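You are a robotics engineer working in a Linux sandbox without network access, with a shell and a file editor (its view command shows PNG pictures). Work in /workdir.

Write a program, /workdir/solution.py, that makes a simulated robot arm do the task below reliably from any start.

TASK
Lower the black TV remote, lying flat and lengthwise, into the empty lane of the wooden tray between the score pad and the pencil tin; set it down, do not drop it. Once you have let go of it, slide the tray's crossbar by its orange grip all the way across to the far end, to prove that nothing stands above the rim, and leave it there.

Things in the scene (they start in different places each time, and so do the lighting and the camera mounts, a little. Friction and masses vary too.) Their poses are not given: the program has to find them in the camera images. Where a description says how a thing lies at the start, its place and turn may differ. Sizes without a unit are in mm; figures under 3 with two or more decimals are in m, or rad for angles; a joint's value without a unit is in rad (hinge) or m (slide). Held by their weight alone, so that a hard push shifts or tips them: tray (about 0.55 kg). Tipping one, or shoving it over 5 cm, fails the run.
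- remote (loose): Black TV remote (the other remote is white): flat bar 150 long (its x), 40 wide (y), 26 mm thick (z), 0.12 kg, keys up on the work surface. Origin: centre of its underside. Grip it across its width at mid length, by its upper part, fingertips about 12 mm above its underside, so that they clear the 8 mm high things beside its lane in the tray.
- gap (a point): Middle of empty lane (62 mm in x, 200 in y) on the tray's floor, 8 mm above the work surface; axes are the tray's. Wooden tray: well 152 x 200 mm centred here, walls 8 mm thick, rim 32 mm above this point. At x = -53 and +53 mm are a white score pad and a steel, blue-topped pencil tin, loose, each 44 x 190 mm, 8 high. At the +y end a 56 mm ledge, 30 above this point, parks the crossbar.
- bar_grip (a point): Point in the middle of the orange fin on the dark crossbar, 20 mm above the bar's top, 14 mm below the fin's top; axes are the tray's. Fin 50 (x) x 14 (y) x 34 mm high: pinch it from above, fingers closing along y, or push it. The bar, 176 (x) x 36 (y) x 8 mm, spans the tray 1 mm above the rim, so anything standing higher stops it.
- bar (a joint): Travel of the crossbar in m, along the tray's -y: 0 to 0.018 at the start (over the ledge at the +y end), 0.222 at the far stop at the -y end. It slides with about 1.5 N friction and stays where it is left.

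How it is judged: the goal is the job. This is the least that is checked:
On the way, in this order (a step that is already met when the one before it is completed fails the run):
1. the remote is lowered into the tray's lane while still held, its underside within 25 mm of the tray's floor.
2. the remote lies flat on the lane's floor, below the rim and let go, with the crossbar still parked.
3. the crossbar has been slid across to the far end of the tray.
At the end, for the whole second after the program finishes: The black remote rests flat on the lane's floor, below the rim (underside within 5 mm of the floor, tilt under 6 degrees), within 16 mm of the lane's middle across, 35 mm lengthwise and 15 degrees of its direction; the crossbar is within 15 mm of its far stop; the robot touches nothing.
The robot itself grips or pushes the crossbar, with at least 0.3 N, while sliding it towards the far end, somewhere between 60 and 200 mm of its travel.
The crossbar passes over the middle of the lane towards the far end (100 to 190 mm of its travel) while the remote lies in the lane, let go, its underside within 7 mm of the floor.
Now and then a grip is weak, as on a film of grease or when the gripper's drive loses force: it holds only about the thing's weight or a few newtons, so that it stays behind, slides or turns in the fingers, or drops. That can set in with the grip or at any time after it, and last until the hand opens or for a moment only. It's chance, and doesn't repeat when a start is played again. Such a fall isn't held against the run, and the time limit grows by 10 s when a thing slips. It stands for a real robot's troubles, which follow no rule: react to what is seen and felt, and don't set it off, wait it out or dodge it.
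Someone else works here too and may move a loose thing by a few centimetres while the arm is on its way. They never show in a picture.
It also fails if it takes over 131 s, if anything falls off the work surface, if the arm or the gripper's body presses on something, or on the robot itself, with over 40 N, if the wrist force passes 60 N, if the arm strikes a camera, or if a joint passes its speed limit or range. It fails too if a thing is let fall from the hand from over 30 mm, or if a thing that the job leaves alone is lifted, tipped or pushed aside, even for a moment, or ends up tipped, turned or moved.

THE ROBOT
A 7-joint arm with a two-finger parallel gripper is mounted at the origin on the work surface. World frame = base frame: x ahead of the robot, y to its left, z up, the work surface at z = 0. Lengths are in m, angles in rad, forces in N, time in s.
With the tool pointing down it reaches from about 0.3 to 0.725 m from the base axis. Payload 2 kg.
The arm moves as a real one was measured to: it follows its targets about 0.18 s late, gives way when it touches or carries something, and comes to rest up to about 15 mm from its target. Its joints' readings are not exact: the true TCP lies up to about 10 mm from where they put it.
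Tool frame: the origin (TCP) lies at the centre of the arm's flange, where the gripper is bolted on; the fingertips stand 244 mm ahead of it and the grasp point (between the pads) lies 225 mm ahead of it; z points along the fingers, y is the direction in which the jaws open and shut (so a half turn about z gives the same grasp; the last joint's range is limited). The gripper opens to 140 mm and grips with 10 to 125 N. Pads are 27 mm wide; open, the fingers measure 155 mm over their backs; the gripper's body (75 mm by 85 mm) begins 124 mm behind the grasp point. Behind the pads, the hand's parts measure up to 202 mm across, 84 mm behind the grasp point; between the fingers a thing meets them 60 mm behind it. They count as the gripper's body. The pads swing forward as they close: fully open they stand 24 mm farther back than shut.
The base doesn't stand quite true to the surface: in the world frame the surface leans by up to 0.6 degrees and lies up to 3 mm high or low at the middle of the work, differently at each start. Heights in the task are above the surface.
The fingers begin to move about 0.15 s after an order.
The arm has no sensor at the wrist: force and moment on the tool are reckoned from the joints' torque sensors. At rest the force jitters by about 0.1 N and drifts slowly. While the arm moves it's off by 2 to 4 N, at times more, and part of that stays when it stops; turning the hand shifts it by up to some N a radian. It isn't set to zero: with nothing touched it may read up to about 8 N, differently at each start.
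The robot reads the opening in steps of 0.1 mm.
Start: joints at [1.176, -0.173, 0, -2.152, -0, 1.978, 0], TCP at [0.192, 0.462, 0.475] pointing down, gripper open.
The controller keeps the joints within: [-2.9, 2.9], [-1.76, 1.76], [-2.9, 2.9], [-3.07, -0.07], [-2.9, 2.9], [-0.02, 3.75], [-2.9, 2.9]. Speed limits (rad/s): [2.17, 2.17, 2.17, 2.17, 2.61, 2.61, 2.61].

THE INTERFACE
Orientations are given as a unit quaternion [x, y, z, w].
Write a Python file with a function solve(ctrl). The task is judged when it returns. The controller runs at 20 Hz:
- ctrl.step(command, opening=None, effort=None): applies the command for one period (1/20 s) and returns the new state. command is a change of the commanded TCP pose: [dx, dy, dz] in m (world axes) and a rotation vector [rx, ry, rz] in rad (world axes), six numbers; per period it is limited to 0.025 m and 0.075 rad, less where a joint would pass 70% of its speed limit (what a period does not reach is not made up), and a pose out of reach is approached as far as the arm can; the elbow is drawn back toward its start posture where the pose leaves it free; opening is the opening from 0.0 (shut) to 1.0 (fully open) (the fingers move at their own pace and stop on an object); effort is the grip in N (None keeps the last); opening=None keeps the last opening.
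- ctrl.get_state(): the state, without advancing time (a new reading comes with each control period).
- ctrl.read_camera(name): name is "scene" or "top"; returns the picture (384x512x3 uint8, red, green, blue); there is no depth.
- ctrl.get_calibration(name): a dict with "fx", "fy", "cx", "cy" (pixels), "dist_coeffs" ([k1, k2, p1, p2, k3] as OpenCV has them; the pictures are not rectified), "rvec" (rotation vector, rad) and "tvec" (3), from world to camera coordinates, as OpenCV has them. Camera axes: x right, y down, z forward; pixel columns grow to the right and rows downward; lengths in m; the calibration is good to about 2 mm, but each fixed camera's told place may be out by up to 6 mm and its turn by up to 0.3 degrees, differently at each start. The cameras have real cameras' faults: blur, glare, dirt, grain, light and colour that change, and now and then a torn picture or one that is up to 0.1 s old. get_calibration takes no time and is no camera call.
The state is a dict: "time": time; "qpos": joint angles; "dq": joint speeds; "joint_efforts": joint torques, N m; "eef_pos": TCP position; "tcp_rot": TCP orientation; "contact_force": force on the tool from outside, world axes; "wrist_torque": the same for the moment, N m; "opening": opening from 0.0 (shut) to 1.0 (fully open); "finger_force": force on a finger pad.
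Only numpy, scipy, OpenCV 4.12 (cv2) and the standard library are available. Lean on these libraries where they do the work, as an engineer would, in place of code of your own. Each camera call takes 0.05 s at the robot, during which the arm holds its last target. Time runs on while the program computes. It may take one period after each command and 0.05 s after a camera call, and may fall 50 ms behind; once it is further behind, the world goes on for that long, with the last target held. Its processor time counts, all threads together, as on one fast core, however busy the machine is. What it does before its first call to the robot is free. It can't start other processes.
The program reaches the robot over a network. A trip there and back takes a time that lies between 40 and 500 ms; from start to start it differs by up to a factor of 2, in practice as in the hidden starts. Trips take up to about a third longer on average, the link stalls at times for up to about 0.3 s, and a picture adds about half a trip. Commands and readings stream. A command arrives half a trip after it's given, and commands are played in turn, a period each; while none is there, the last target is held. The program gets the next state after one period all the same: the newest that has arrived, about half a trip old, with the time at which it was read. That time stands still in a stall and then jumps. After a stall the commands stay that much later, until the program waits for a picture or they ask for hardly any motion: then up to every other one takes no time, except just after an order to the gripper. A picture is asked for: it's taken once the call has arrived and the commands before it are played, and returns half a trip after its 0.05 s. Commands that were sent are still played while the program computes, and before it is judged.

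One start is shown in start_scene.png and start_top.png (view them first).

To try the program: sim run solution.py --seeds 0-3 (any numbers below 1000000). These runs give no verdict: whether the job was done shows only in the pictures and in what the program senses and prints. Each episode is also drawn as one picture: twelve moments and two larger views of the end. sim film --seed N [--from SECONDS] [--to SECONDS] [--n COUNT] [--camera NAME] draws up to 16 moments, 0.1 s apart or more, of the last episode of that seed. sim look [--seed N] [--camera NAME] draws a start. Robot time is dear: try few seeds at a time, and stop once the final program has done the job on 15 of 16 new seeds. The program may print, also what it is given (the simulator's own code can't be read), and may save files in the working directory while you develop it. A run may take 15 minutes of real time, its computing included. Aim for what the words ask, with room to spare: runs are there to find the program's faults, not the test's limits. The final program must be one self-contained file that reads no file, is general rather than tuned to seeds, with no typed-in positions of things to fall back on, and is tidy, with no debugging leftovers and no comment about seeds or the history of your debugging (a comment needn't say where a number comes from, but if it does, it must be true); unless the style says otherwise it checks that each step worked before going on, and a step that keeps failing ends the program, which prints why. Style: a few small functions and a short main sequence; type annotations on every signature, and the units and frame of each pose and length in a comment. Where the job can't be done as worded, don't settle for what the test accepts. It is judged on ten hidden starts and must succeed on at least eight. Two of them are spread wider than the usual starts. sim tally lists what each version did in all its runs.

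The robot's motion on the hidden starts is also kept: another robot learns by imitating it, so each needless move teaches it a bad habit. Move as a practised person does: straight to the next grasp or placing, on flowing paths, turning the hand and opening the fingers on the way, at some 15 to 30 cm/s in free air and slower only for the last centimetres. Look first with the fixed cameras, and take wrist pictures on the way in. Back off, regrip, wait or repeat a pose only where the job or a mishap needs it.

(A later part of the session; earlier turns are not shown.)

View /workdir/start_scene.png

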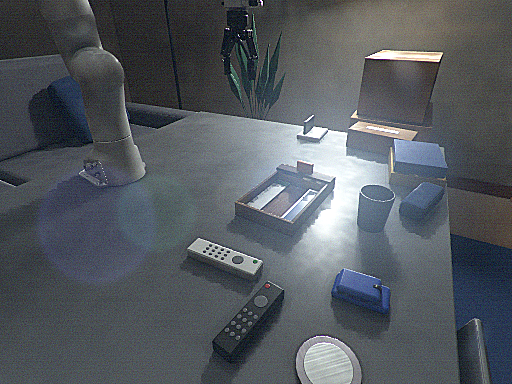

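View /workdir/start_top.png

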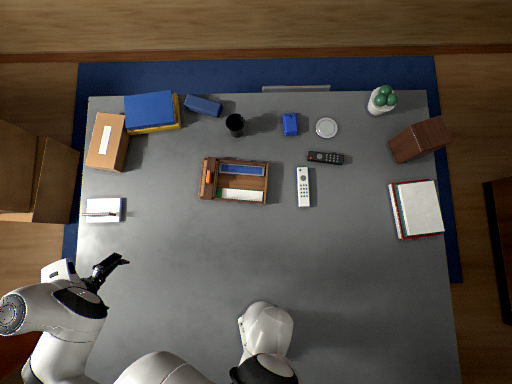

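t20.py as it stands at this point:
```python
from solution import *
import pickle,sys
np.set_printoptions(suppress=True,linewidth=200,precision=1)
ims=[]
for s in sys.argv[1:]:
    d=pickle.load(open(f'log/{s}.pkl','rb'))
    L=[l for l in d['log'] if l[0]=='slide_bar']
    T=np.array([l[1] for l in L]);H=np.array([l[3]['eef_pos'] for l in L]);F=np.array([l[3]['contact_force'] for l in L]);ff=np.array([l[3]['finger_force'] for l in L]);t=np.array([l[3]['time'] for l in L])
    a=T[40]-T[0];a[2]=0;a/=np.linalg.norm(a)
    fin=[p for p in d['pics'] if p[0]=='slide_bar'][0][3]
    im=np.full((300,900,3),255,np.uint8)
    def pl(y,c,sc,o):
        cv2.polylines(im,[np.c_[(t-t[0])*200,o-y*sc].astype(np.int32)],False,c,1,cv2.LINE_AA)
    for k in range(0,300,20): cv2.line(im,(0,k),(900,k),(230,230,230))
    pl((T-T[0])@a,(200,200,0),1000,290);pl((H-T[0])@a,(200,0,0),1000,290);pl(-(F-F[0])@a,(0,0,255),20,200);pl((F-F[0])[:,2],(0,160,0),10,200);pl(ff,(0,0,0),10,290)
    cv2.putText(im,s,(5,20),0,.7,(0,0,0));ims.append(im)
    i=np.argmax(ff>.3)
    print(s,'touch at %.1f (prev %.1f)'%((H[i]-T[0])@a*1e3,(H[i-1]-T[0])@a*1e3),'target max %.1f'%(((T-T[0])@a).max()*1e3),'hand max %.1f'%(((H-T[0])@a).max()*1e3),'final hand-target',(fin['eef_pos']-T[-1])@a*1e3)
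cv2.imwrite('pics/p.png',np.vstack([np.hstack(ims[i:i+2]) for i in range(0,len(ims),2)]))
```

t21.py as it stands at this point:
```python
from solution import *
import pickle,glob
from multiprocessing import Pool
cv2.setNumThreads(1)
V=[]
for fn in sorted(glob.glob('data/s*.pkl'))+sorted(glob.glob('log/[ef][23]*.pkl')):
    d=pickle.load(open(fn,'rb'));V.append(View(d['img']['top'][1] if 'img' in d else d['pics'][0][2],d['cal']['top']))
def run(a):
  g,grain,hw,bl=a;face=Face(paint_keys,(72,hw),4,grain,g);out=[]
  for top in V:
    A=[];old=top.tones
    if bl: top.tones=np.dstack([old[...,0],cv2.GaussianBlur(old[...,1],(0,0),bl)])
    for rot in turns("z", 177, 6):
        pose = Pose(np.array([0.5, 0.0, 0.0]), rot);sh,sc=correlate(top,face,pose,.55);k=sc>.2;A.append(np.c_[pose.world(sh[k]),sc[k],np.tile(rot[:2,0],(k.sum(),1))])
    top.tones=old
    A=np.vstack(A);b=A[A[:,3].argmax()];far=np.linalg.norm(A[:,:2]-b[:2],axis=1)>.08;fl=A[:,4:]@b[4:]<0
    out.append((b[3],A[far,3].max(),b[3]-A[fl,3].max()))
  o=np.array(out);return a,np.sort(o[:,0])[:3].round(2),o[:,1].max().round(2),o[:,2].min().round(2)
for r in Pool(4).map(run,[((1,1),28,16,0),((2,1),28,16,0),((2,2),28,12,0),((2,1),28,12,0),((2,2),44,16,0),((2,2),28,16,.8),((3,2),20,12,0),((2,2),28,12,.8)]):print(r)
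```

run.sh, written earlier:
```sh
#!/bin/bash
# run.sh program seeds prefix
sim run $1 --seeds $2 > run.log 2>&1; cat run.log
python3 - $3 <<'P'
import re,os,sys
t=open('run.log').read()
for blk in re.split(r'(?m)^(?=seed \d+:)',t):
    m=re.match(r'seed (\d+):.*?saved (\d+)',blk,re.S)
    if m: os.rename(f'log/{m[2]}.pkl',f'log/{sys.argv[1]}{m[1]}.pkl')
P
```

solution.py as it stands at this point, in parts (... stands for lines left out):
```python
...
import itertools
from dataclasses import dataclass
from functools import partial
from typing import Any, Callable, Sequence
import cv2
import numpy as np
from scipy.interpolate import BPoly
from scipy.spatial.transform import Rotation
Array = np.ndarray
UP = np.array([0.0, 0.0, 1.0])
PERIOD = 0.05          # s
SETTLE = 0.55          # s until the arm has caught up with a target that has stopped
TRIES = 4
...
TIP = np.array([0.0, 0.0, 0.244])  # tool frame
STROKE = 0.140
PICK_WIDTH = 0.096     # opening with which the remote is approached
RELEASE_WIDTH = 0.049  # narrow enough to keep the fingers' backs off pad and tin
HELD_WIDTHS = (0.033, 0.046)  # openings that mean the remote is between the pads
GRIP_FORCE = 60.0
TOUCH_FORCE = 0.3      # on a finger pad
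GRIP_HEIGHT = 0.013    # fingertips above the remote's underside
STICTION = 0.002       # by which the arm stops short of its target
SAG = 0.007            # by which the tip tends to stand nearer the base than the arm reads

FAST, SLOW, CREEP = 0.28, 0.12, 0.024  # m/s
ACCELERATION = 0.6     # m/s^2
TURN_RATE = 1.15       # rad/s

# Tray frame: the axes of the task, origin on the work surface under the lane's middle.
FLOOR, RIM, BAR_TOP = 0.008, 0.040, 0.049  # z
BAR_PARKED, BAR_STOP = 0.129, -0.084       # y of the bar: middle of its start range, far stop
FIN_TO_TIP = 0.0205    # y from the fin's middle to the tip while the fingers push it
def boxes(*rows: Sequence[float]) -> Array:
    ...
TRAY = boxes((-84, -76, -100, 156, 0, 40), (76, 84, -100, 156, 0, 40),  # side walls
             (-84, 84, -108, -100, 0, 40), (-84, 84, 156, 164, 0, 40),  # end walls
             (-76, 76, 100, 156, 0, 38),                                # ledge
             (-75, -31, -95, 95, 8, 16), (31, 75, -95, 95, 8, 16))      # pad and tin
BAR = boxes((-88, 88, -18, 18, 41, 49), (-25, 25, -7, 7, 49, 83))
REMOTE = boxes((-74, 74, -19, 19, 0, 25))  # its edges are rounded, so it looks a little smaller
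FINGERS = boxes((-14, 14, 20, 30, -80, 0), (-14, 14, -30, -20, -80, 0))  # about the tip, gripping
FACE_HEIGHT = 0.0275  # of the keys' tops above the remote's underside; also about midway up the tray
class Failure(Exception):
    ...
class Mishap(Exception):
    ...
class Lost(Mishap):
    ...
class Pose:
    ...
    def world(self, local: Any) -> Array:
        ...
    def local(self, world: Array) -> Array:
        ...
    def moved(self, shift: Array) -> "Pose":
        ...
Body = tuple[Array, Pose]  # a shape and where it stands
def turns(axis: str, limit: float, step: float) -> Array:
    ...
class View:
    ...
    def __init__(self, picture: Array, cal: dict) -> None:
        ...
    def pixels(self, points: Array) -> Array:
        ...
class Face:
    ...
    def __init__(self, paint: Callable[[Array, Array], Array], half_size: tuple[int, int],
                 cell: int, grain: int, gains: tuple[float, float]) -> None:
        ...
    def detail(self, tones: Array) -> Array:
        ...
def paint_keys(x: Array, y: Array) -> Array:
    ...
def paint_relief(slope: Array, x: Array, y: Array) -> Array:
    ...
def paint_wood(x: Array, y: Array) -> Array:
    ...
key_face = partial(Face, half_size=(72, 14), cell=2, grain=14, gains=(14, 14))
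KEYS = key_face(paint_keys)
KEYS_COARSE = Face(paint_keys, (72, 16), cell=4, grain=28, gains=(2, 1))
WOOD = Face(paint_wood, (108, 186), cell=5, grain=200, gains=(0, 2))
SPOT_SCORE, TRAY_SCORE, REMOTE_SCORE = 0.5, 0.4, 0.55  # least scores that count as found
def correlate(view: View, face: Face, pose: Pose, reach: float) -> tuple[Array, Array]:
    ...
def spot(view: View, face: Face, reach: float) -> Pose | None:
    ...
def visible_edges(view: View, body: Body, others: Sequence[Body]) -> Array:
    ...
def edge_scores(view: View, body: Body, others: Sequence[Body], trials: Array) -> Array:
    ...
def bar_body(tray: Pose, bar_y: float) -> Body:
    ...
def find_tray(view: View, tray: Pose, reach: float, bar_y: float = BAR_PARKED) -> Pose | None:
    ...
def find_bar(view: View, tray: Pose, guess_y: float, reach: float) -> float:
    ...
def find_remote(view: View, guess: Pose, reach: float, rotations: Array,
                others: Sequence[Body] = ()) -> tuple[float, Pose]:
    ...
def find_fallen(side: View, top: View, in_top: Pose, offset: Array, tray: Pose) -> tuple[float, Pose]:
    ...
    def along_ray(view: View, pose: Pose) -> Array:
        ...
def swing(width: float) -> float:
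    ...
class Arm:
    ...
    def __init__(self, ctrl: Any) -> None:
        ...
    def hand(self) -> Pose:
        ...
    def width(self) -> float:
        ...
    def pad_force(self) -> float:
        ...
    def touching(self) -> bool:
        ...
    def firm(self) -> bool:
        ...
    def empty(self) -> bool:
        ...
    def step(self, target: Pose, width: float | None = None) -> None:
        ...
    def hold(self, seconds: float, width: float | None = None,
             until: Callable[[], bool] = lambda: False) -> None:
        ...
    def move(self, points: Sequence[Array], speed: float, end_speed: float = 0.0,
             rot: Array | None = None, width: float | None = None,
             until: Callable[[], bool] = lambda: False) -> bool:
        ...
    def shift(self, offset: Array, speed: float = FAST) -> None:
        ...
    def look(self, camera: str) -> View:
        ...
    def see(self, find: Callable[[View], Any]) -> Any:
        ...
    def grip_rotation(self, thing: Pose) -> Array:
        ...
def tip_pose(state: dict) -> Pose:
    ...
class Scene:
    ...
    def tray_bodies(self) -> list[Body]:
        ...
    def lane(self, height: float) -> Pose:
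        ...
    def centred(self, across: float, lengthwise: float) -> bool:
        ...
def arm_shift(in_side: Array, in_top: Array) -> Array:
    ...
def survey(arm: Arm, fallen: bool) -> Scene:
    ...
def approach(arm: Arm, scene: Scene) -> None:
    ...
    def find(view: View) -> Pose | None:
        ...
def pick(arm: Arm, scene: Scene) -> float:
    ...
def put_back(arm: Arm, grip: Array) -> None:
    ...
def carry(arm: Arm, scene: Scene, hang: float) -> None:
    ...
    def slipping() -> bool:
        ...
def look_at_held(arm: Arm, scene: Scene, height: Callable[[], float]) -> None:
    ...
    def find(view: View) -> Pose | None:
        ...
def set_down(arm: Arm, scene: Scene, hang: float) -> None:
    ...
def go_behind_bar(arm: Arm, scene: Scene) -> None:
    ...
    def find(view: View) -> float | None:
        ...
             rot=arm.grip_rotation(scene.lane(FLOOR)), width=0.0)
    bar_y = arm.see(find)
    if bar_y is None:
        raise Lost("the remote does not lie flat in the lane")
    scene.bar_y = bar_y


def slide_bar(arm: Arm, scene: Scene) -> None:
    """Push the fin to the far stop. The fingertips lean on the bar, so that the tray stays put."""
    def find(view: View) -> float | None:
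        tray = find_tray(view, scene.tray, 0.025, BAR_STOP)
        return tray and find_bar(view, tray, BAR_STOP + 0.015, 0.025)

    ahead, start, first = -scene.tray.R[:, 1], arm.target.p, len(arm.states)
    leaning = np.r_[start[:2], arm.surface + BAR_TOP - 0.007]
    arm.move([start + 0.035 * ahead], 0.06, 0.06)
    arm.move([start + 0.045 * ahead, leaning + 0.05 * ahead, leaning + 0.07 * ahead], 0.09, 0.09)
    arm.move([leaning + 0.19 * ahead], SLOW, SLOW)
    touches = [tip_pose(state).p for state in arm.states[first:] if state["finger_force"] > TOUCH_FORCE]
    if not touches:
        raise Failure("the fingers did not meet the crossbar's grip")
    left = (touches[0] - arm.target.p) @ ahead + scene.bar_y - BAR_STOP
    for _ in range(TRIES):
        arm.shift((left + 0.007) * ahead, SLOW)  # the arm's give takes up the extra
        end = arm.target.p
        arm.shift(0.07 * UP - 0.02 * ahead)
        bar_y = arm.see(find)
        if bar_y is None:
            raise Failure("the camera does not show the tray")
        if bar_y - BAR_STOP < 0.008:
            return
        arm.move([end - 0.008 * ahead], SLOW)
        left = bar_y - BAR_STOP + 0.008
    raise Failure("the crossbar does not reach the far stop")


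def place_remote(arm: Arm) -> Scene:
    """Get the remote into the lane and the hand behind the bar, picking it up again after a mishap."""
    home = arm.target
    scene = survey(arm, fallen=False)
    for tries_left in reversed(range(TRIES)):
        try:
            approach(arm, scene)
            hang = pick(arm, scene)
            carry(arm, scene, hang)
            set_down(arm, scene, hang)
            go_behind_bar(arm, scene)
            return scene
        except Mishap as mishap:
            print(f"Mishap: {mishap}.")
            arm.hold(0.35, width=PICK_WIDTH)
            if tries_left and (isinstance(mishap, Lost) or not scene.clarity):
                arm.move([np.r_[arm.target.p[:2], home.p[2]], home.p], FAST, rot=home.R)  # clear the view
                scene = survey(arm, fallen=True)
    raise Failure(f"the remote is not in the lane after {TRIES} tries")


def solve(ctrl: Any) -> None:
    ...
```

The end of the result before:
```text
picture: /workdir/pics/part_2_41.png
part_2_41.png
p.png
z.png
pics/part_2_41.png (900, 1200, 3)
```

```bash
cd /workdir && python3 - <<'P'
import cv2,numpy as np
im=cv2.imread('pics/part_2_41.png')
fr=[im[r*225:(r+1)*225,c*300:(c+1)*300] for r in range(4) for c in range(4)]
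cr=[cv2.resize(f[75:145,140:210],None,fx=6,fy=6,interpolation=cv2.INTER_CUBIC) for f in fr]
for c,f in zip(cr,fr):
    c[:24,:140]=cv2.resize(f[:12,:70],None,fx=2,fy=2);cv2.line(c,(0,330),(420,330),(0,255,0))
cv2.imwrite('pics/z.png',np.vstack([np.hstack(cr[i:i+4]) for i in range(0,16,4)]))
# lower edge of the front wall, in px
for f in fr:
    g=f[122:138,160:188].astype(float);red=(g[...,2]-g[...,0]).clip(0);dark=g.sum(2)
    p=dark.mean(1);d=np.diff(p).clip(0);k=d.argmax();w=d[max(k-2,0):k+3];print('%.2f'%((w*np.arange(max(k-2,0),max(k-2,0)+len(w))).sum()/w.sum()),end=' ')
P
```

View /workdir/pics/z.png

```text
7.62 7.61 7.59 7.56 7.54 7.54 7.55 7.58 7.56 7.66 0.00 0.00 0.00 0.00 0.00 0.00
```

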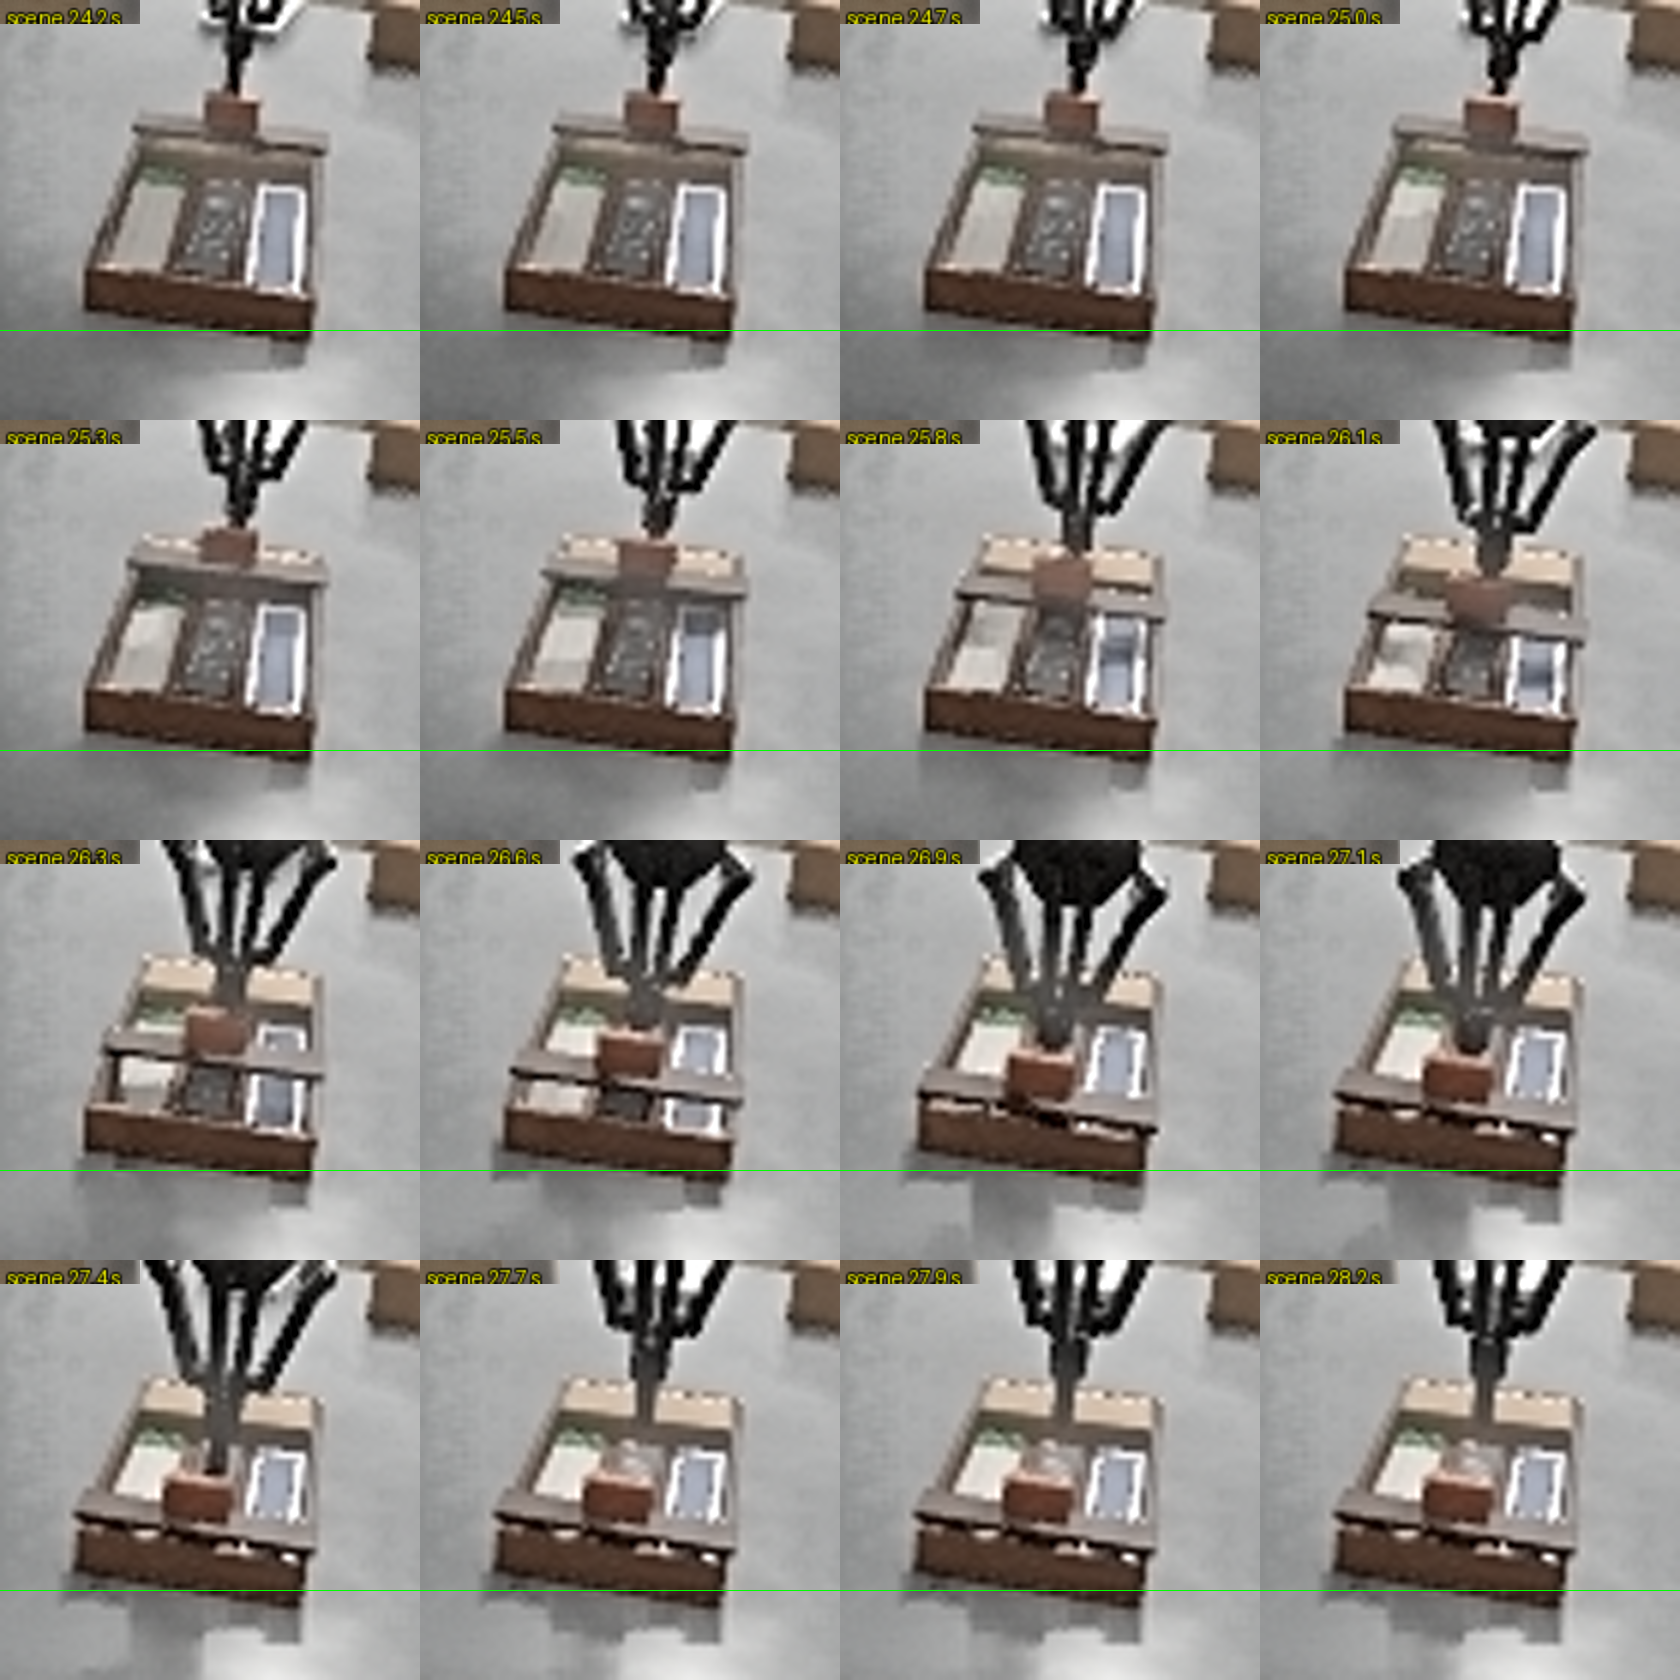

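```bash
cd /workdir && cp solution.py sol_v20.py && python3 - <<'P'
s=open('solution.py').read()
a=s.index('def slide_bar');b=s.index('def place_remote')
s=s[:a]+'''def first_touch(states: Sequence[dict], way: Array) -> float:
    """How far (m) along a world direction the tip was when the fingers met the fin.

    The link's stalls leave gaps in the readings; then it errs on the early side.
    """
    for free, met in zip(states, states[1:]):
        if met["finger_force"] > TOUCH_FORCE:
            before, after = tip_pose(free).p @ way, tip_pose(met).p @ way
            return before + min((after - before) / 2, 0.003)
    raise Failure("the fingers did not meet the crossbar's grip")


def slide_bar(arm: Arm, scene: Scene) -> None:
    """Push the fin to the far stop. Leaning on the bar and arriving gently keep the tray in place."""
    def find(view: View) -> float | None:
        tray = find_tray(view, scene.tray, 0.025, BAR_STOP)
        return tray and find_bar(view, tray, BAR_STOP + 0.015, 0.025)

    ahead, start, first = -scene.tray.R[:, 1], arm.target.p, len(arm.states)
    leaning = np.r_[start[:2], arm.surface + BAR_TOP - 0.007]
    arm.move([start + 0.035 * ahead], 0.06, 0.06)
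    arm.move([start + 0.045 * ahead, leaning + 0.05 * ahead, leaning + 0.07 * ahead], 0.09, 0.09)
    arm.move([leaning + 0.19 * ahead], SLOW, SLOW)
    stroke = first_touch(arm.states[first:], ahead) - start @ ahead + scene.bar_y - BAR_STOP + STICTION
    for _ in range(TRIES):
        end = leaning + stroke * ahead
        arm.move([end - 0.012 * ahead], SLOW, 0.04)
        arm.move([end], 0.04)
        arm.shift(0.07 * UP - 0.02 * ahead)
        bar_y = arm.see(find)
        if bar_y is None:
            raise Failure("the camera does not show the tray")
        if bar_y - BAR_STOP < 0.009:
            return
        arm.move([end - 0.01 * ahead], SLOW)
        stroke += bar_y - BAR_STOP - 0.003
    raise Failure("the crossbar does not reach the far stop")


'''+s[b:]
open('solution.py','w').write(s)
P
cat solution.py rec_tail.py > dev.py; ./run.sh dev.py 41,44,45,110 k | grep -vE 'held|pick|approach|saved'; sim tally | tail -1; python3 t20.py k41 k44 k45 k110
```

```text
seed 41: ran (24.58 s, 1.51 s of it while the program computed)
  peaks (forces smoothed over 0.04 s; joint_speed as a share of its limit): {'wrist_N': 13.85, 'joint_speed': 0.34}; upsets: ['remote was moved 15 mm at 5.1 s']
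  printed:
    0.9 survey [569.5 109.1   0.   12.7   0. ] [ 604.3 -288.8    0.    15.     0. ] [ 4.6 -0.6  0. ] [ 5.6 -4.3  0. ]
    18.7 behind bar 133.5 remote [  3.6 -10.1   8. ] [101.   0.] score 1.40 tray [569.  108.5  13. ]
    23.1 bar at -78.5 tray [567.6 106.2  11.8]
    Done: the remote lies in the lane and the crossbar is at the far end.
seed 44: ran (28.79 s, 1.58 s of it while the program computed)
  peaks (forces smoothed over 0.04 s; joint_speed as a share of its limit): {'wrist_N': 21.44, 'joint_speed': 0.58}
  printed:
    1.1 survey [540.1 123.    0.   19.    0. ] [ 459.8 -267.2    0.   162.     0. ] [6.2 1.  0. ] [ 5.7 -1.3  0. ]
    19.8 behind bar 120.0 remote [ 2. -6.  8.] [109.1   0. ] score 1.22 tray [539.9 123.5  19.1]
    24.4 bar at -71.5 tray [538.9 117.5  17.8]
    27.2 bar at -78.5 tray [539.4 116.1  17.8]
    Done: the remote lies in the lane and the crossbar is at the far end.
seed 45: ran (27.57 s, 1.55 s of it while the program computed)
  peaks (forces smoothed over 0.04 s; joint_speed as a share of its limit): {'wrist_N': 15.82, 'joint_speed': 0.35}
  printed:
    1.4 survey [607.4  90.2   0.    7.9   0. ] [ 599.8 -327.5    0.    16.5    0. ] [12.7 -4.4  0. ] [11.9 -9.   0. ]
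    21.3 behind bar 127.5 remote [ 1.7 -8.1  8. ] [95.8  0. ] score 1.28 tray [607.5  89.7   7.8]
    25.9 bar at -82.5 tray [607.6  89.2   7.1]
    Done: the remote lies in the lane and the crossbar is at the far end.
seed 110: ran (29.67 s, 1.62 s of it while the program computed)
  peaks (forces smoothed over 0.04 s; joint_speed as a share of its limit): {'wrist_N': 16.73, 'joint_speed': 0.51}
  printed:
    1.2 survey [626.9   2.4   0.    0.6   0. ] [ 467.9 -427.9    0.   145.5    0. ] [-1.1  3.5  0. ] [-1.8 -2.5  0. ]
    20.7 behind bar 126.0 remote [2. 4. 8.] [90.4  0. ] score 1.21 tray [626.9   2.    0.4]
    25.2 bar at -74.5 tray [627.4   2.5   0.5]
    28.1 bar at -81.5 tray [626.9   2.5  -0.1]
    Done: the remote lies in the lane and the crossbar is at the far end.
seed 41 drawn, picture: /workdir/pics/film_76_41.png
seed 44 drawn, picture: /workdir/pics/film_76_44.png
seed 45 drawn, picture: /workdir/pics/film_76_45.png
seed 110 drawn, picture: /workdir/pics/film_76_110.png
4 run
The program as it stands hasn't run.
k41 touch at 34.5 (prev 32.1) target max 253.9 hand max 246.6 final hand-target 1.5590884779688154
k44 touch at 34.2 (prev 32.3) target max 248.3 hand max 240.4 final hand-target -7.505674146739115
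k45 touch at 38.6 (prev 35.3) target max 253.4 hand max 243.0 final hand-target 1.0628245821940834
k110 touch at 31.6 (prev 21.7) target max 241.8 hand max 232.0 final hand-target -5.483333209356929
```

```bash
cd /workdir && sim tally | tail -3; sim film --seed 44 --from 20.6 --to 24.35 --n 16 --camera scene; cat > t21.py <<'P'
import cv2,numpy as np,sys,glob,os,pickle
from solution import *
f=max(glob.glob('pics/part*.png'),key=os.path.getmtime);im=cv2.imread(f)
d=pickle.load(open(f'log/{sys.argv[1]}.pkl','rb'));top=View(d['pics'][0][2],d['cal']['top']);sc=View(d['pics'][1][2],d['cal']['scene'])
ts=find_tray(sc,spot(top,WOOD,.42),.025)
fr=[im[r*225:(r+1)*225,c*300:(c+1)*300] for r in range(4) for c in range(4)]
np.set_printoptions(suppress=True,precision=1)
c=(sc.pixels(ts.world([0,.02,.03]))*300/512).astype(int);out=[]
for f in fr:
    v=View(cv2.resize(f[...,::-1],(512,384),interpolation=cv2.INTER_CUBIC),d['cal']['scene'])
    by=find_bar(v,ts,.025,.115);t=find_tray(v,ts,.012,by)
    print('bar %.1f'%(by*1e3),t and (ts.local(t.p)[:2]*1e3,round(np.degrees(Rotation.from_matrix(ts.R.T@t.R).as_rotvec()[2]),1)))
    k=cv2.resize(f[c[1]-35:c[1]+35,c[0]-35:c[0]+35],None,fx=6,fy=6,interpolation=cv2.INTER_CUBIC);k[:24,:140]=cv2.resize(f[:12,:70],None,fx=2,fy=2);out.append(k)
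cv2.imwrite('pics/z.png',np.vstack([np.hstack(out[i:i+4]) for i in range(0,16,4)]))
P
python3 t21.py k44
```

View /workdir/pics/p.png

```text
version 20, solution.py: 16 runs, on seeds 100-115; peak wrist force 23 N, highest fall 0 mm, largest shift of a thing to be left alone 13 mm
version 21, dev.py: 4 runs, on seeds 41,44-45,110; peak wrist force 21 N, highest fall 0 mm, largest shift of a thing to be left alone 8 mm
The program as it stands hasn't run.
picture: /workdir/pics/part_3_44.png
bar 84.0 (array([ -8., -14.]), np.float64(-0.7))
bar 84.5 (array([ -7., -13.]), np.float64(-0.6))
bar 84.5 (array([ -4.5, -14. ]), np.float64(1.0))
bar 80.0 (array([ -4.5, -14. ]), np.float64(0.3))
bar 26.0 (array([ -5.6, -14. ]), np.float64(-1.8))
bar 43.0 (array([ -5., -14.]), np.float64(-0.5))
bar 13.0 (array([ -5.6, -14. ]), np.float64(-1.7))
bar -10.5 (array([ -5., -14.]), np.float64(-0.9))
bar -43.0 (array([-13., -14.]), np.float64(0.0))
bar -62.0 None
bar -80.0 None
bar 20.0 (array([-12.5,  10. ]), np.float64(-0.2))
bar 19.5 (array([-7.5,  2.5]), np.float64(-1.9))
bar 21.0 (array([-7.5,  2.5]), np.float64(-1.9))
bar 21.5 (array([-7.5,  2.5]), np.float64(-1.9))
bar 20.0 (array([-7.5,  2.5]), np.float64(-1.9))
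```

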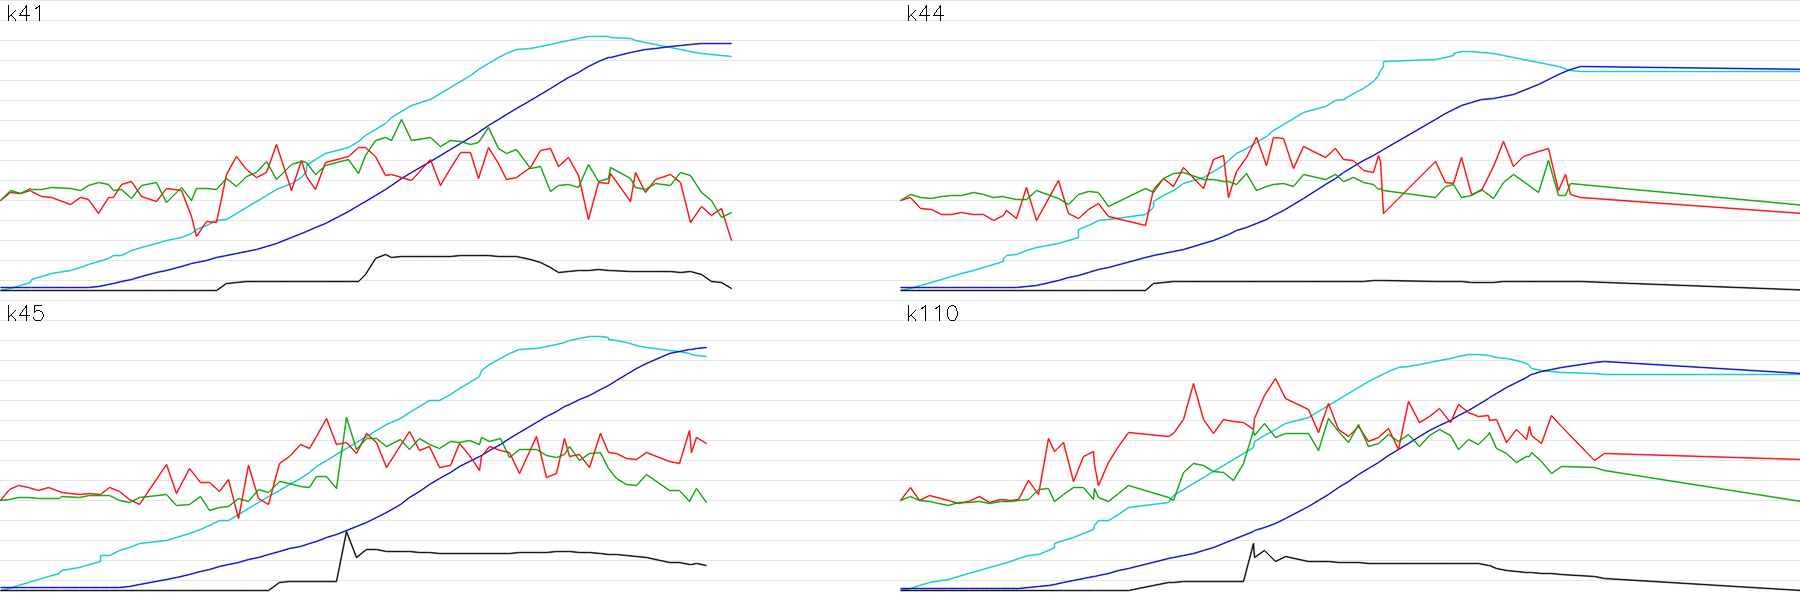

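```bash
cd /workdir && python3 - <<'P'
s=open('solution.py').read()
def rep(a,b):
    global s
    assert s.count(a)==1,(s.count(a),a)
    s=s.replace(a,b)
rep("arm.surface + BAR_TOP - 0.007]","arm.surface + BAR_TOP - LEAN]")
rep("leaning + 0.05 * ahead, leaning + 0.07 * ahead]","leaning + 0.06 * ahead, leaning + 0.085 * ahead]")
rep("scene.bar_y - BAR_STOP + STICTION","scene.bar_y - BAR_STOP + GIVE")
rep('''SAG = 0.007 ''','''GIVE = 0.004           # added to a push, for the arm's give
LEAN = 0.012           # depth of the tip's target below the bar's top while the fingertips lean on it
SAG = 0.007 ''')
open('solution.py','w').write(s)
import cv2,numpy as np,glob
out=[]
for sd in range(100,116):
    f=[x for x in glob.glob(f'pics/film_*_{sd}.png') if '_76_' not in x][0];im=cv2.imread(f)
    a=im[:225,:300];b=im[450:675,900:1200]
    x=a.astype(float);m=((x[...,2]-x[...,0]>25)&(x[...,2]<150)).astype(np.float32);m[:70]=0;m[:,228:]=0;m[:,:100]=0;m[:95,195:]=0
    _,_,_,c=cv2.minMaxLoc(cv2.GaussianBlur(m,(0,0),12))
    g=lambda i:cv2.resize(cv2.cvtColor(i,cv2.COLOR_BGR2GRAY)[c[1]-38:c[1]+32,c[0]-35:c[0]+35],None,fx=6,fy=6,interpolation=cv2.INTER_CUBIC)
    k=np.dstack([g(a),g(a),g(b)]);cv2.putText(k,str(sd),(5,30),0,1,(0,255,255),2);out.append(k)
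cv2.imwrite('pics/z.png',np.vstack([np.hstack(out[i:i+4]) for i in range(0,16,4)]))
P
```

View /workdir/pics/z.png

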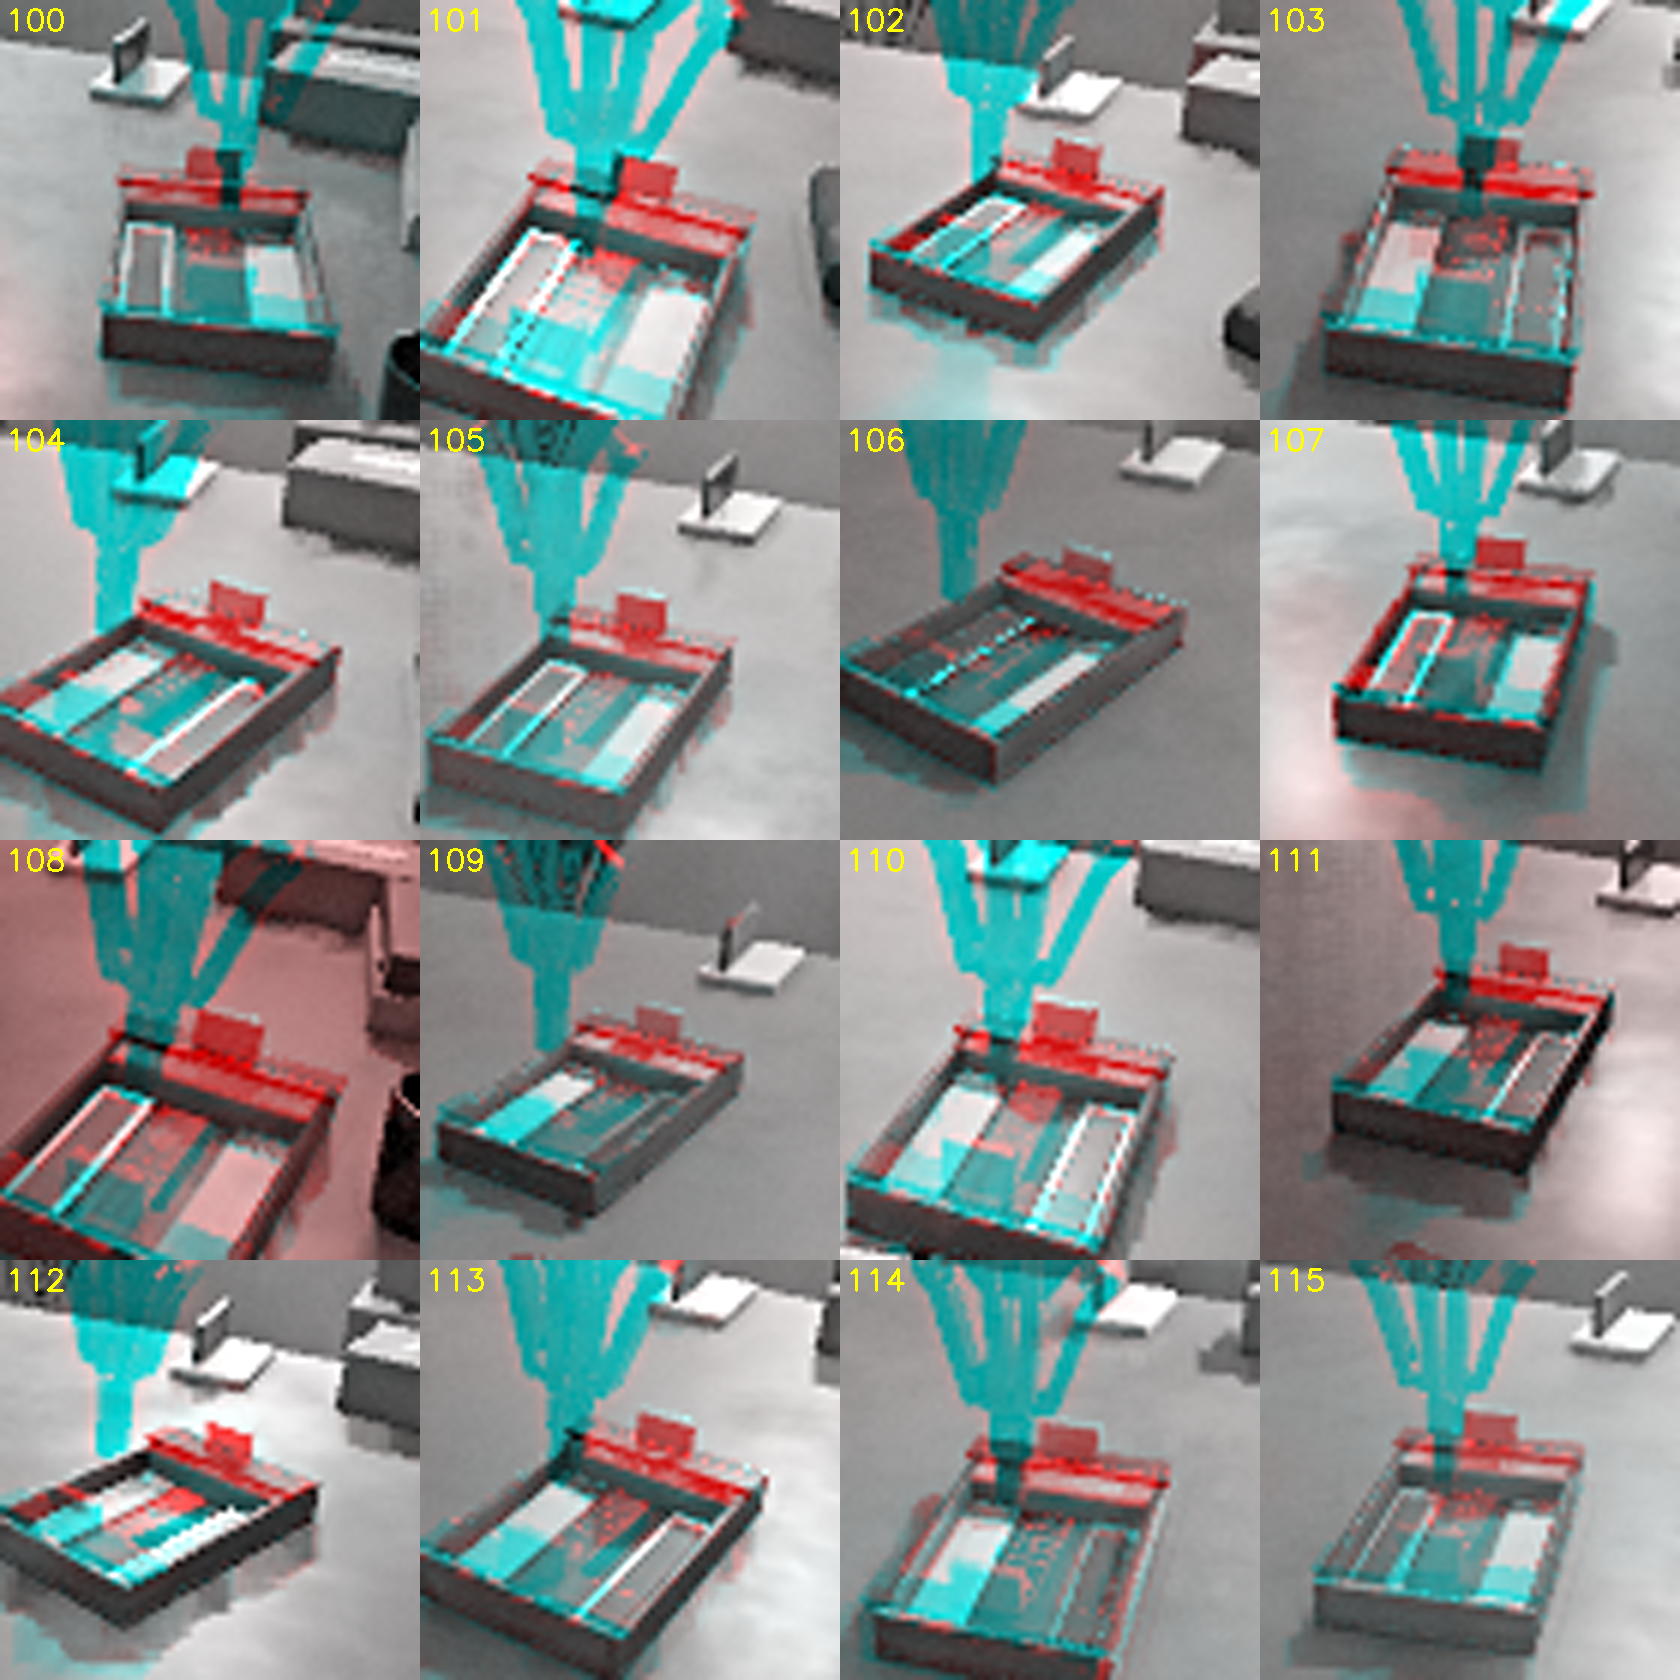

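```bash
cd /workdir && cat solution.py rec_tail.py > dev.py; ./run.sh dev.py 41,44,107,114 m | grep -vE 'held|pick|approach|saved|drawn'; sim tally | tail -2; python3 t20.py m41 m44 m107 m114
```

View /workdir/pics/p.png

```text
seed 41: ran (24.6 s, 1.47 s of it while the program computed)
  peaks (forces smoothed over 0.04 s; joint_speed as a share of its limit): {'wrist_N': 13.85, 'joint_speed': 0.34}; upsets: ['remote was moved 15 mm at 5.1 s']
  printed:
    0.9 survey [569.5 109.1   0.   12.7   0. ] [ 604.3 -288.8    0.    15.     0. ] [ 4.6 -0.6  0. ] [ 5.6 -4.3  0. ]
    18.6 behind bar 133.5 remote [  5.6 -10.2   8. ] [101.   0.] score 1.39 tray [569.  108.5  13. ]
    23.1 bar at -80.5 tray [570.7 107.9  12.7]
    Done: the remote lies in the lane and the crossbar is at the far end.
seed 44: ran (25.97 s, 1.52 s of it while the program computed)
  peaks (forces smoothed over 0.04 s; joint_speed as a share of its limit): {'wrist_N': 21.43, 'joint_speed': 0.58}
  printed:
    1.1 survey [540.1 123.    0.   19.    0. ] [ 459.8 -267.2    0.   162.     0. ] [6.2 1.  0. ] [ 5.7 -1.3  0. ]
    19.8 behind bar 120.0 remote [ 2. -6.  8.] [108.8   0. ] score 1.22 tray [539.9 123.5  18.8]
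    24.4 bar at -76.5 tray [542.1 121.7  18.2]
    Done: the remote lies in the lane and the crossbar is at the far end.
seed 107: ran (29.07 s, 1.44 s of it while the program computed)
  peaks (forces smoothed over 0.04 s; joint_speed as a share of its limit): {'wrist_N': 17.31, 'joint_speed': 0.34}
  printed:
    1.3 survey [514.8 122.9   0.    9.6   0. ] [ 537.4 -214.4    0.   -63.     0. ] [2.4 1.4 0. ] [ 4.7 -3.5  0. ]
    20.1 behind bar 133.5 remote [ 2. -4.  8.] [-80.5   0. ] score 1.52 tray [515.3 122.8   9.5]
    24.6 bar at -71.5 tray [520.8 116.8   8.9]
    27.5 bar at -83.5 tray [523.7 114.3  10.1]
    Done: the remote lies in the lane and the crossbar is at the far end.
seed 114: ran (23.88 s, 1.62 s of it while the program computed)
  peaks (forces smoothed over 0.04 s; joint_speed as a share of its limit): {'wrist_N': 15.69, 'joint_speed': 0.6}
  printed:
    0.9 survey [554.6  41.2   0.    8.1   0. ] [ 484.2 -281.     0.   -21.     0. ] [ 5.7 -8.6  0. ] [  6.6 -10.3   0. ]
    18.0 behind bar 137.5 remote [2. 0. 8.] [-81.8   0. ] score 1.43 tray [554.5  41.7   8.2]
    22.3 bar at -78.0 tray [556.   38.5   6.9]
    Done: the remote lies in the lane and the crossbar is at the far end.
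4 run
version 22, dev.py: 4 runs, on seeds 41,44,107,114; peak wrist force 21 N, highest fall 0 mm, largest shift of a thing to be left alone 13 mm
The program as it stands hasn't run.
m41 touch at 34.5 (prev 32.1) target max 255.9 hand max 247.8 final hand-target 1.5257514883042553
m44 touch at 34.3 (prev 32.2) target max 240.8 hand max 227.9 final hand-target 2.006404547611053
m107 touch at 15.1 (prev 12.9) target max 242.5 hand max 232.1 final hand-target -7.191064298369212
m114 touch at 25.5 (prev 23.8) target max 248.3 hand max 240.1 final hand-target 1.7445070192314722
```

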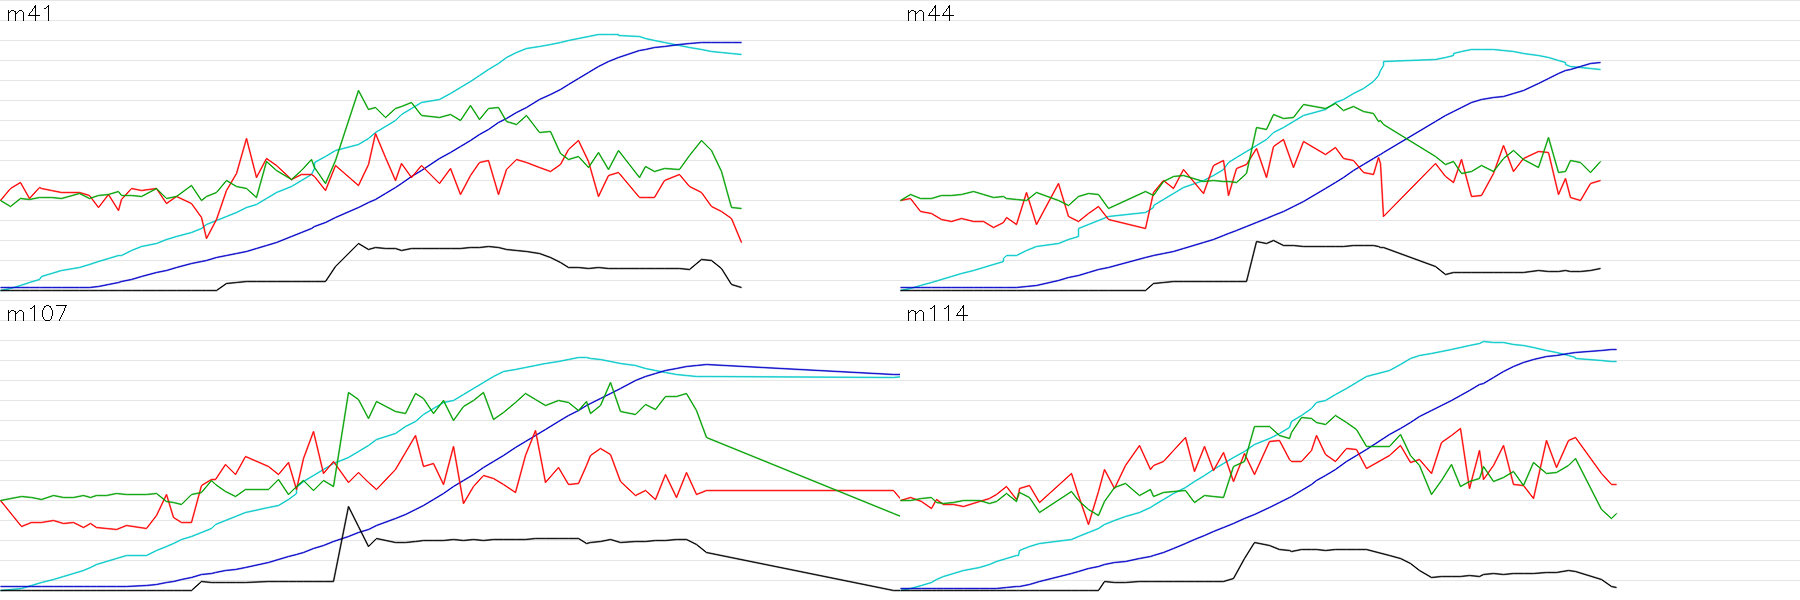

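```bash
cd /workdir && cat > t22.py <<'P'
from solution import *
import pickle,sys
np.set_printoptions(suppress=True,linewidth=220,precision=1)
for s in sys.argv[1:]:
    d=pickle.load(open(f'log/{s}.pkl','rb'))
    L=[l for l in d['log'] if l[0]=='slide_bar'][:82]
    T=np.array([l[1] for l in L]);H=np.array([tip_pose(l[3]).p for l in L]);F=np.array([l[3]['contact_force'] for l in L]);ff=np.array([l[3]['finger_force'] for l in L])
    a=T[40]-T[0];a[2]=0;a/=np.linalg.norm(a);n=np.cross(UP,a);x=np.maximum.accumulate((H-T[0])@a*1e3)
    g=np.array([5,15,25,35,45,55,65,80,100,125,150,175,200,215,225]);f=lambda y:np.interp(g,x+np.arange(len(x))*1e-6,y)
    sm=lambda y:np.convolve(np.r_[y[0],y,y[-1]],np.ones(3)/3,'valid')
    print(s,'ahead',a);print('  s   ',g*1.);print('  lat ',f((H-T[0])@n*1e3));print('  z   ',f((H[:,2]-T[0,2]+.244)*1e3));print('  Flat',f(sm((F-F[:10].mean(0))@n)));print('  pad ',f(ff))
P
python3 t22.py m107 m41 m44 m114 k44 f43 k45 k110
```

```text
m107 ahead [ 0.2 -1.   0. ]
  s    [  5.  15.  25.  35.  45.  55.  65.  80. 100. 125. 150. 175. 200. 215. 225.]
  lat  [-4.9 -1.3  2.   3.4  4.1  4.6  4.8  4.2  3.5  2.6  1.7  0.8  1.3  1.9  1.8]
  z    [ -0.8  -1.1  -1.5  -3.9  -8.7 -12.4 -12.3 -12.3 -12.3 -12.3 -12.2 -12.2 -12.1 -12.1 -12.1]
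  Flat [-1.7 -2.1 -1.4 -1.2 -1.3 -4.8 -3.3 -4.3 -3.8 -4.7 -4.6 -4.3 -5.4 -3.7 -4.2]
  pad  [0.  0.8 0.8 0.8 0.8 7.8 5.1 4.8 5.  5.  5.1 5.1 5.1 4.9 5. ]
m41 ahead [ 0.2 -1.   0. ]
  s    [  5.  15.  25.  35.  45.  55.  65.  80. 100. 125. 150. 175. 200. 215. 225.]
  lat  [-4.7 -2.4 -0.3  1.8  3.   3.5  3.7  4.4  5.   4.7  4.3  3.8  3.4  3.1  2.9]
  z    [ -1.3  -1.6  -1.9  -2.2  -4.9  -9.3 -13.4 -15.7 -15.5 -15.3 -15.1 -14.8 -14.5 -14.3 -14.2]
  Flat [-0.   0.6 -0.2 -0.6 -0.3  0.3  0.3 -1.8 -3.5 -3.6 -3.4 -1.8 -0.4  1.   1.9]
  pad  [0.  0.  0.  0.4 0.8 0.8 0.8 3.4 4.2 4.1 4.2 4.1 3.2 2.3 2.2]
m44 ahead [ 0.3 -0.9  0. ]
  s    [  5.  15.  25.  35.  45.  55.  65.  80. 100. 125. 150. 175. 200. 215. 225.]
  lat  [-2.5 -0.7  0.9  2.3  2.9  2.9  2.7  3.8  4.7  4.9  4.3  3.7  3.1  2.4  1.3]
  z    [ -1.8  -2.1  -2.4  -2.8  -6.  -10.2 -14.3 -14.9 -14.8 -14.5 -14.3 -13.9 -13.7 -13.6 -13.5]
  Flat [-1.3 -1.1 -0.8 -0.7 -1.2 -0.8 -2.8 -3.3 -4.  -4.3 -2.2 -0.7  0.9  0.7  0.5]
  pad  [0.  0.  0.  0.7 0.8 0.8 0.9 4.5 4.4 4.5 3.7 2.  1.8 1.9 1.9]
m114 ahead [ 0.1 -1.   0. ]
  s    [  5.  15.  25.  35.  45.  55.  65.  80. 100. 125. 150. 175. 200. 215. 225.]
  lat  [-1.5  0.5  2.3  3.3  3.7  3.4  3.   4.   4.9  5.   4.5  3.8  3.1  2.5  1.6]
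  z    [ -1.6  -1.9  -2.1  -4.   -7.7 -11.5 -15.  -15.8 -15.7 -15.5 -15.4 -15.1 -14.9 -14.8 -14.8]
  Flat [ 0.5  0.2 -0.6  0.   0.4  0.2 -0.3 -2.9 -2.9 -2.7 -1.7  0.5  2.1  2.2  2.7]
  pad  [0.  0.  0.8 0.8 0.8 0.8 1.  4.6 4.  4.  3.8 2.2 1.4 1.6 1.6]
k44 ahead [ 0.3 -0.9  0. ]
  s    [  5.  15.  25.  35.  45.  55.  65.  80. 100. 125. 150. 175. 200. 215. 225.]
  lat  [-2.5 -0.8  0.8  2.1  2.7  2.6  2.5  2.5  2.5  2.3  1.9  1.2 -1.1 -3.  -4. ]
  z    [ -1.8  -2.1  -2.4  -2.8  -6.6 -10.6 -13.1 -14.2 -14.8 -15.  -14.9 -14.6 -14.4 -14.2 -14.2]
  Flat [-1.3 -1.1 -0.8 -0.7 -1.2 -1.  -1.4 -0.3 -0.9 -1.3 -0.6 -0.3  0.5 -0.2 -0.2]
  pad  [0.  0.  0.  0.7 0.8 0.8 0.8 0.9 0.9 0.9 0.9 0.9 0.8 0.9 0.9]
f43 ahead [ 0.2 -1.   0. ]
  s    [  5.  15.  25.  35.  45.  55.  65.  80. 100. 125. 150. 175. 200. 215. 225.]
  lat  [ 0.5  0.4  0.1  0.1  1.3  2.   1.5  1.1  0.  -0.2 -0.   0.1  0.  -0.1 -0.1]
  z    [  0.8   1.    1.1   0.9  -4.6 -10.8 -14.4 -14.8 -14.8 -14.8 -14.7 -15.  -15.1 -15.  -15. ]
  Flat [-1.  -1.  -1.3 -1.7 -1.2 -1.  -0.2  0.1 -0.1 -0.4 -0.9 -0.9 -1.4 -0.7 -1.3]
  pad  [0.  0.  0.  0.8 0.8 0.8 0.8 0.9 0.9 0.9 0.9 0.9 0.9 0.9 0.9]
k45 ahead [ 0.1 -1.   0. ]
  s    [  5.  15.  25.  35.  45.  55.  65.  80. 100. 125. 150. 175. 200. 215. 225.]
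  lat  [-4.2 -1.7  0.7  2.8  4.2  4.5  4.7  5.   4.7  4.4  4.   3.7  3.3  3.1  2.9]
  z    [ -0.7  -1.   -1.3  -1.6  -4.6  -9.7 -12.6 -12.6 -12.6 -12.6 -12.7 -12.7 -12.6 -12.6 -12.6]
  Flat [ 0.9  0.8  2.2  1.7  0.8  1.4 -0.1 -1.9 -1.3 -0.1  0.4 -0.2  0.5  0.9  2.1]
  pad  [0.  0.  0.  0.  0.8 0.8 4.9 3.9 3.8 3.6 3.7 3.8 3.7 3.5 3.3]
k110 ahead [ 0. -1.  0.]
  s    [  5.  15.  25.  35.  45.  55.  65.  80. 100. 125. 150. 175. 200. 215. 225.]
  lat  [-5.1 -2.5 -0.2  1.5  2.5  2.7  3.4  3.3  3.   2.5  2.   1.5  1.   0.7  0.5]
  z    [ -1.4  -1.6  -1.8  -3.1  -7.8 -11.9 -12.5 -12.6 -12.6 -12.7 -12.8 -12.8 -12.8 -12.8 -12.8]
  Flat [-0.4  0.2 -0.1  0.1  0.5 -1.1 -2.3 -1.9 -2.  -1.5 -1.3 -1.4 -1.  -0.4 -0.7]
  pad  [0.  0.  0.3 0.8 0.8 0.9 3.6 3.1 2.8 2.7 2.7 2.6 2.1 1.8 1.6]
```

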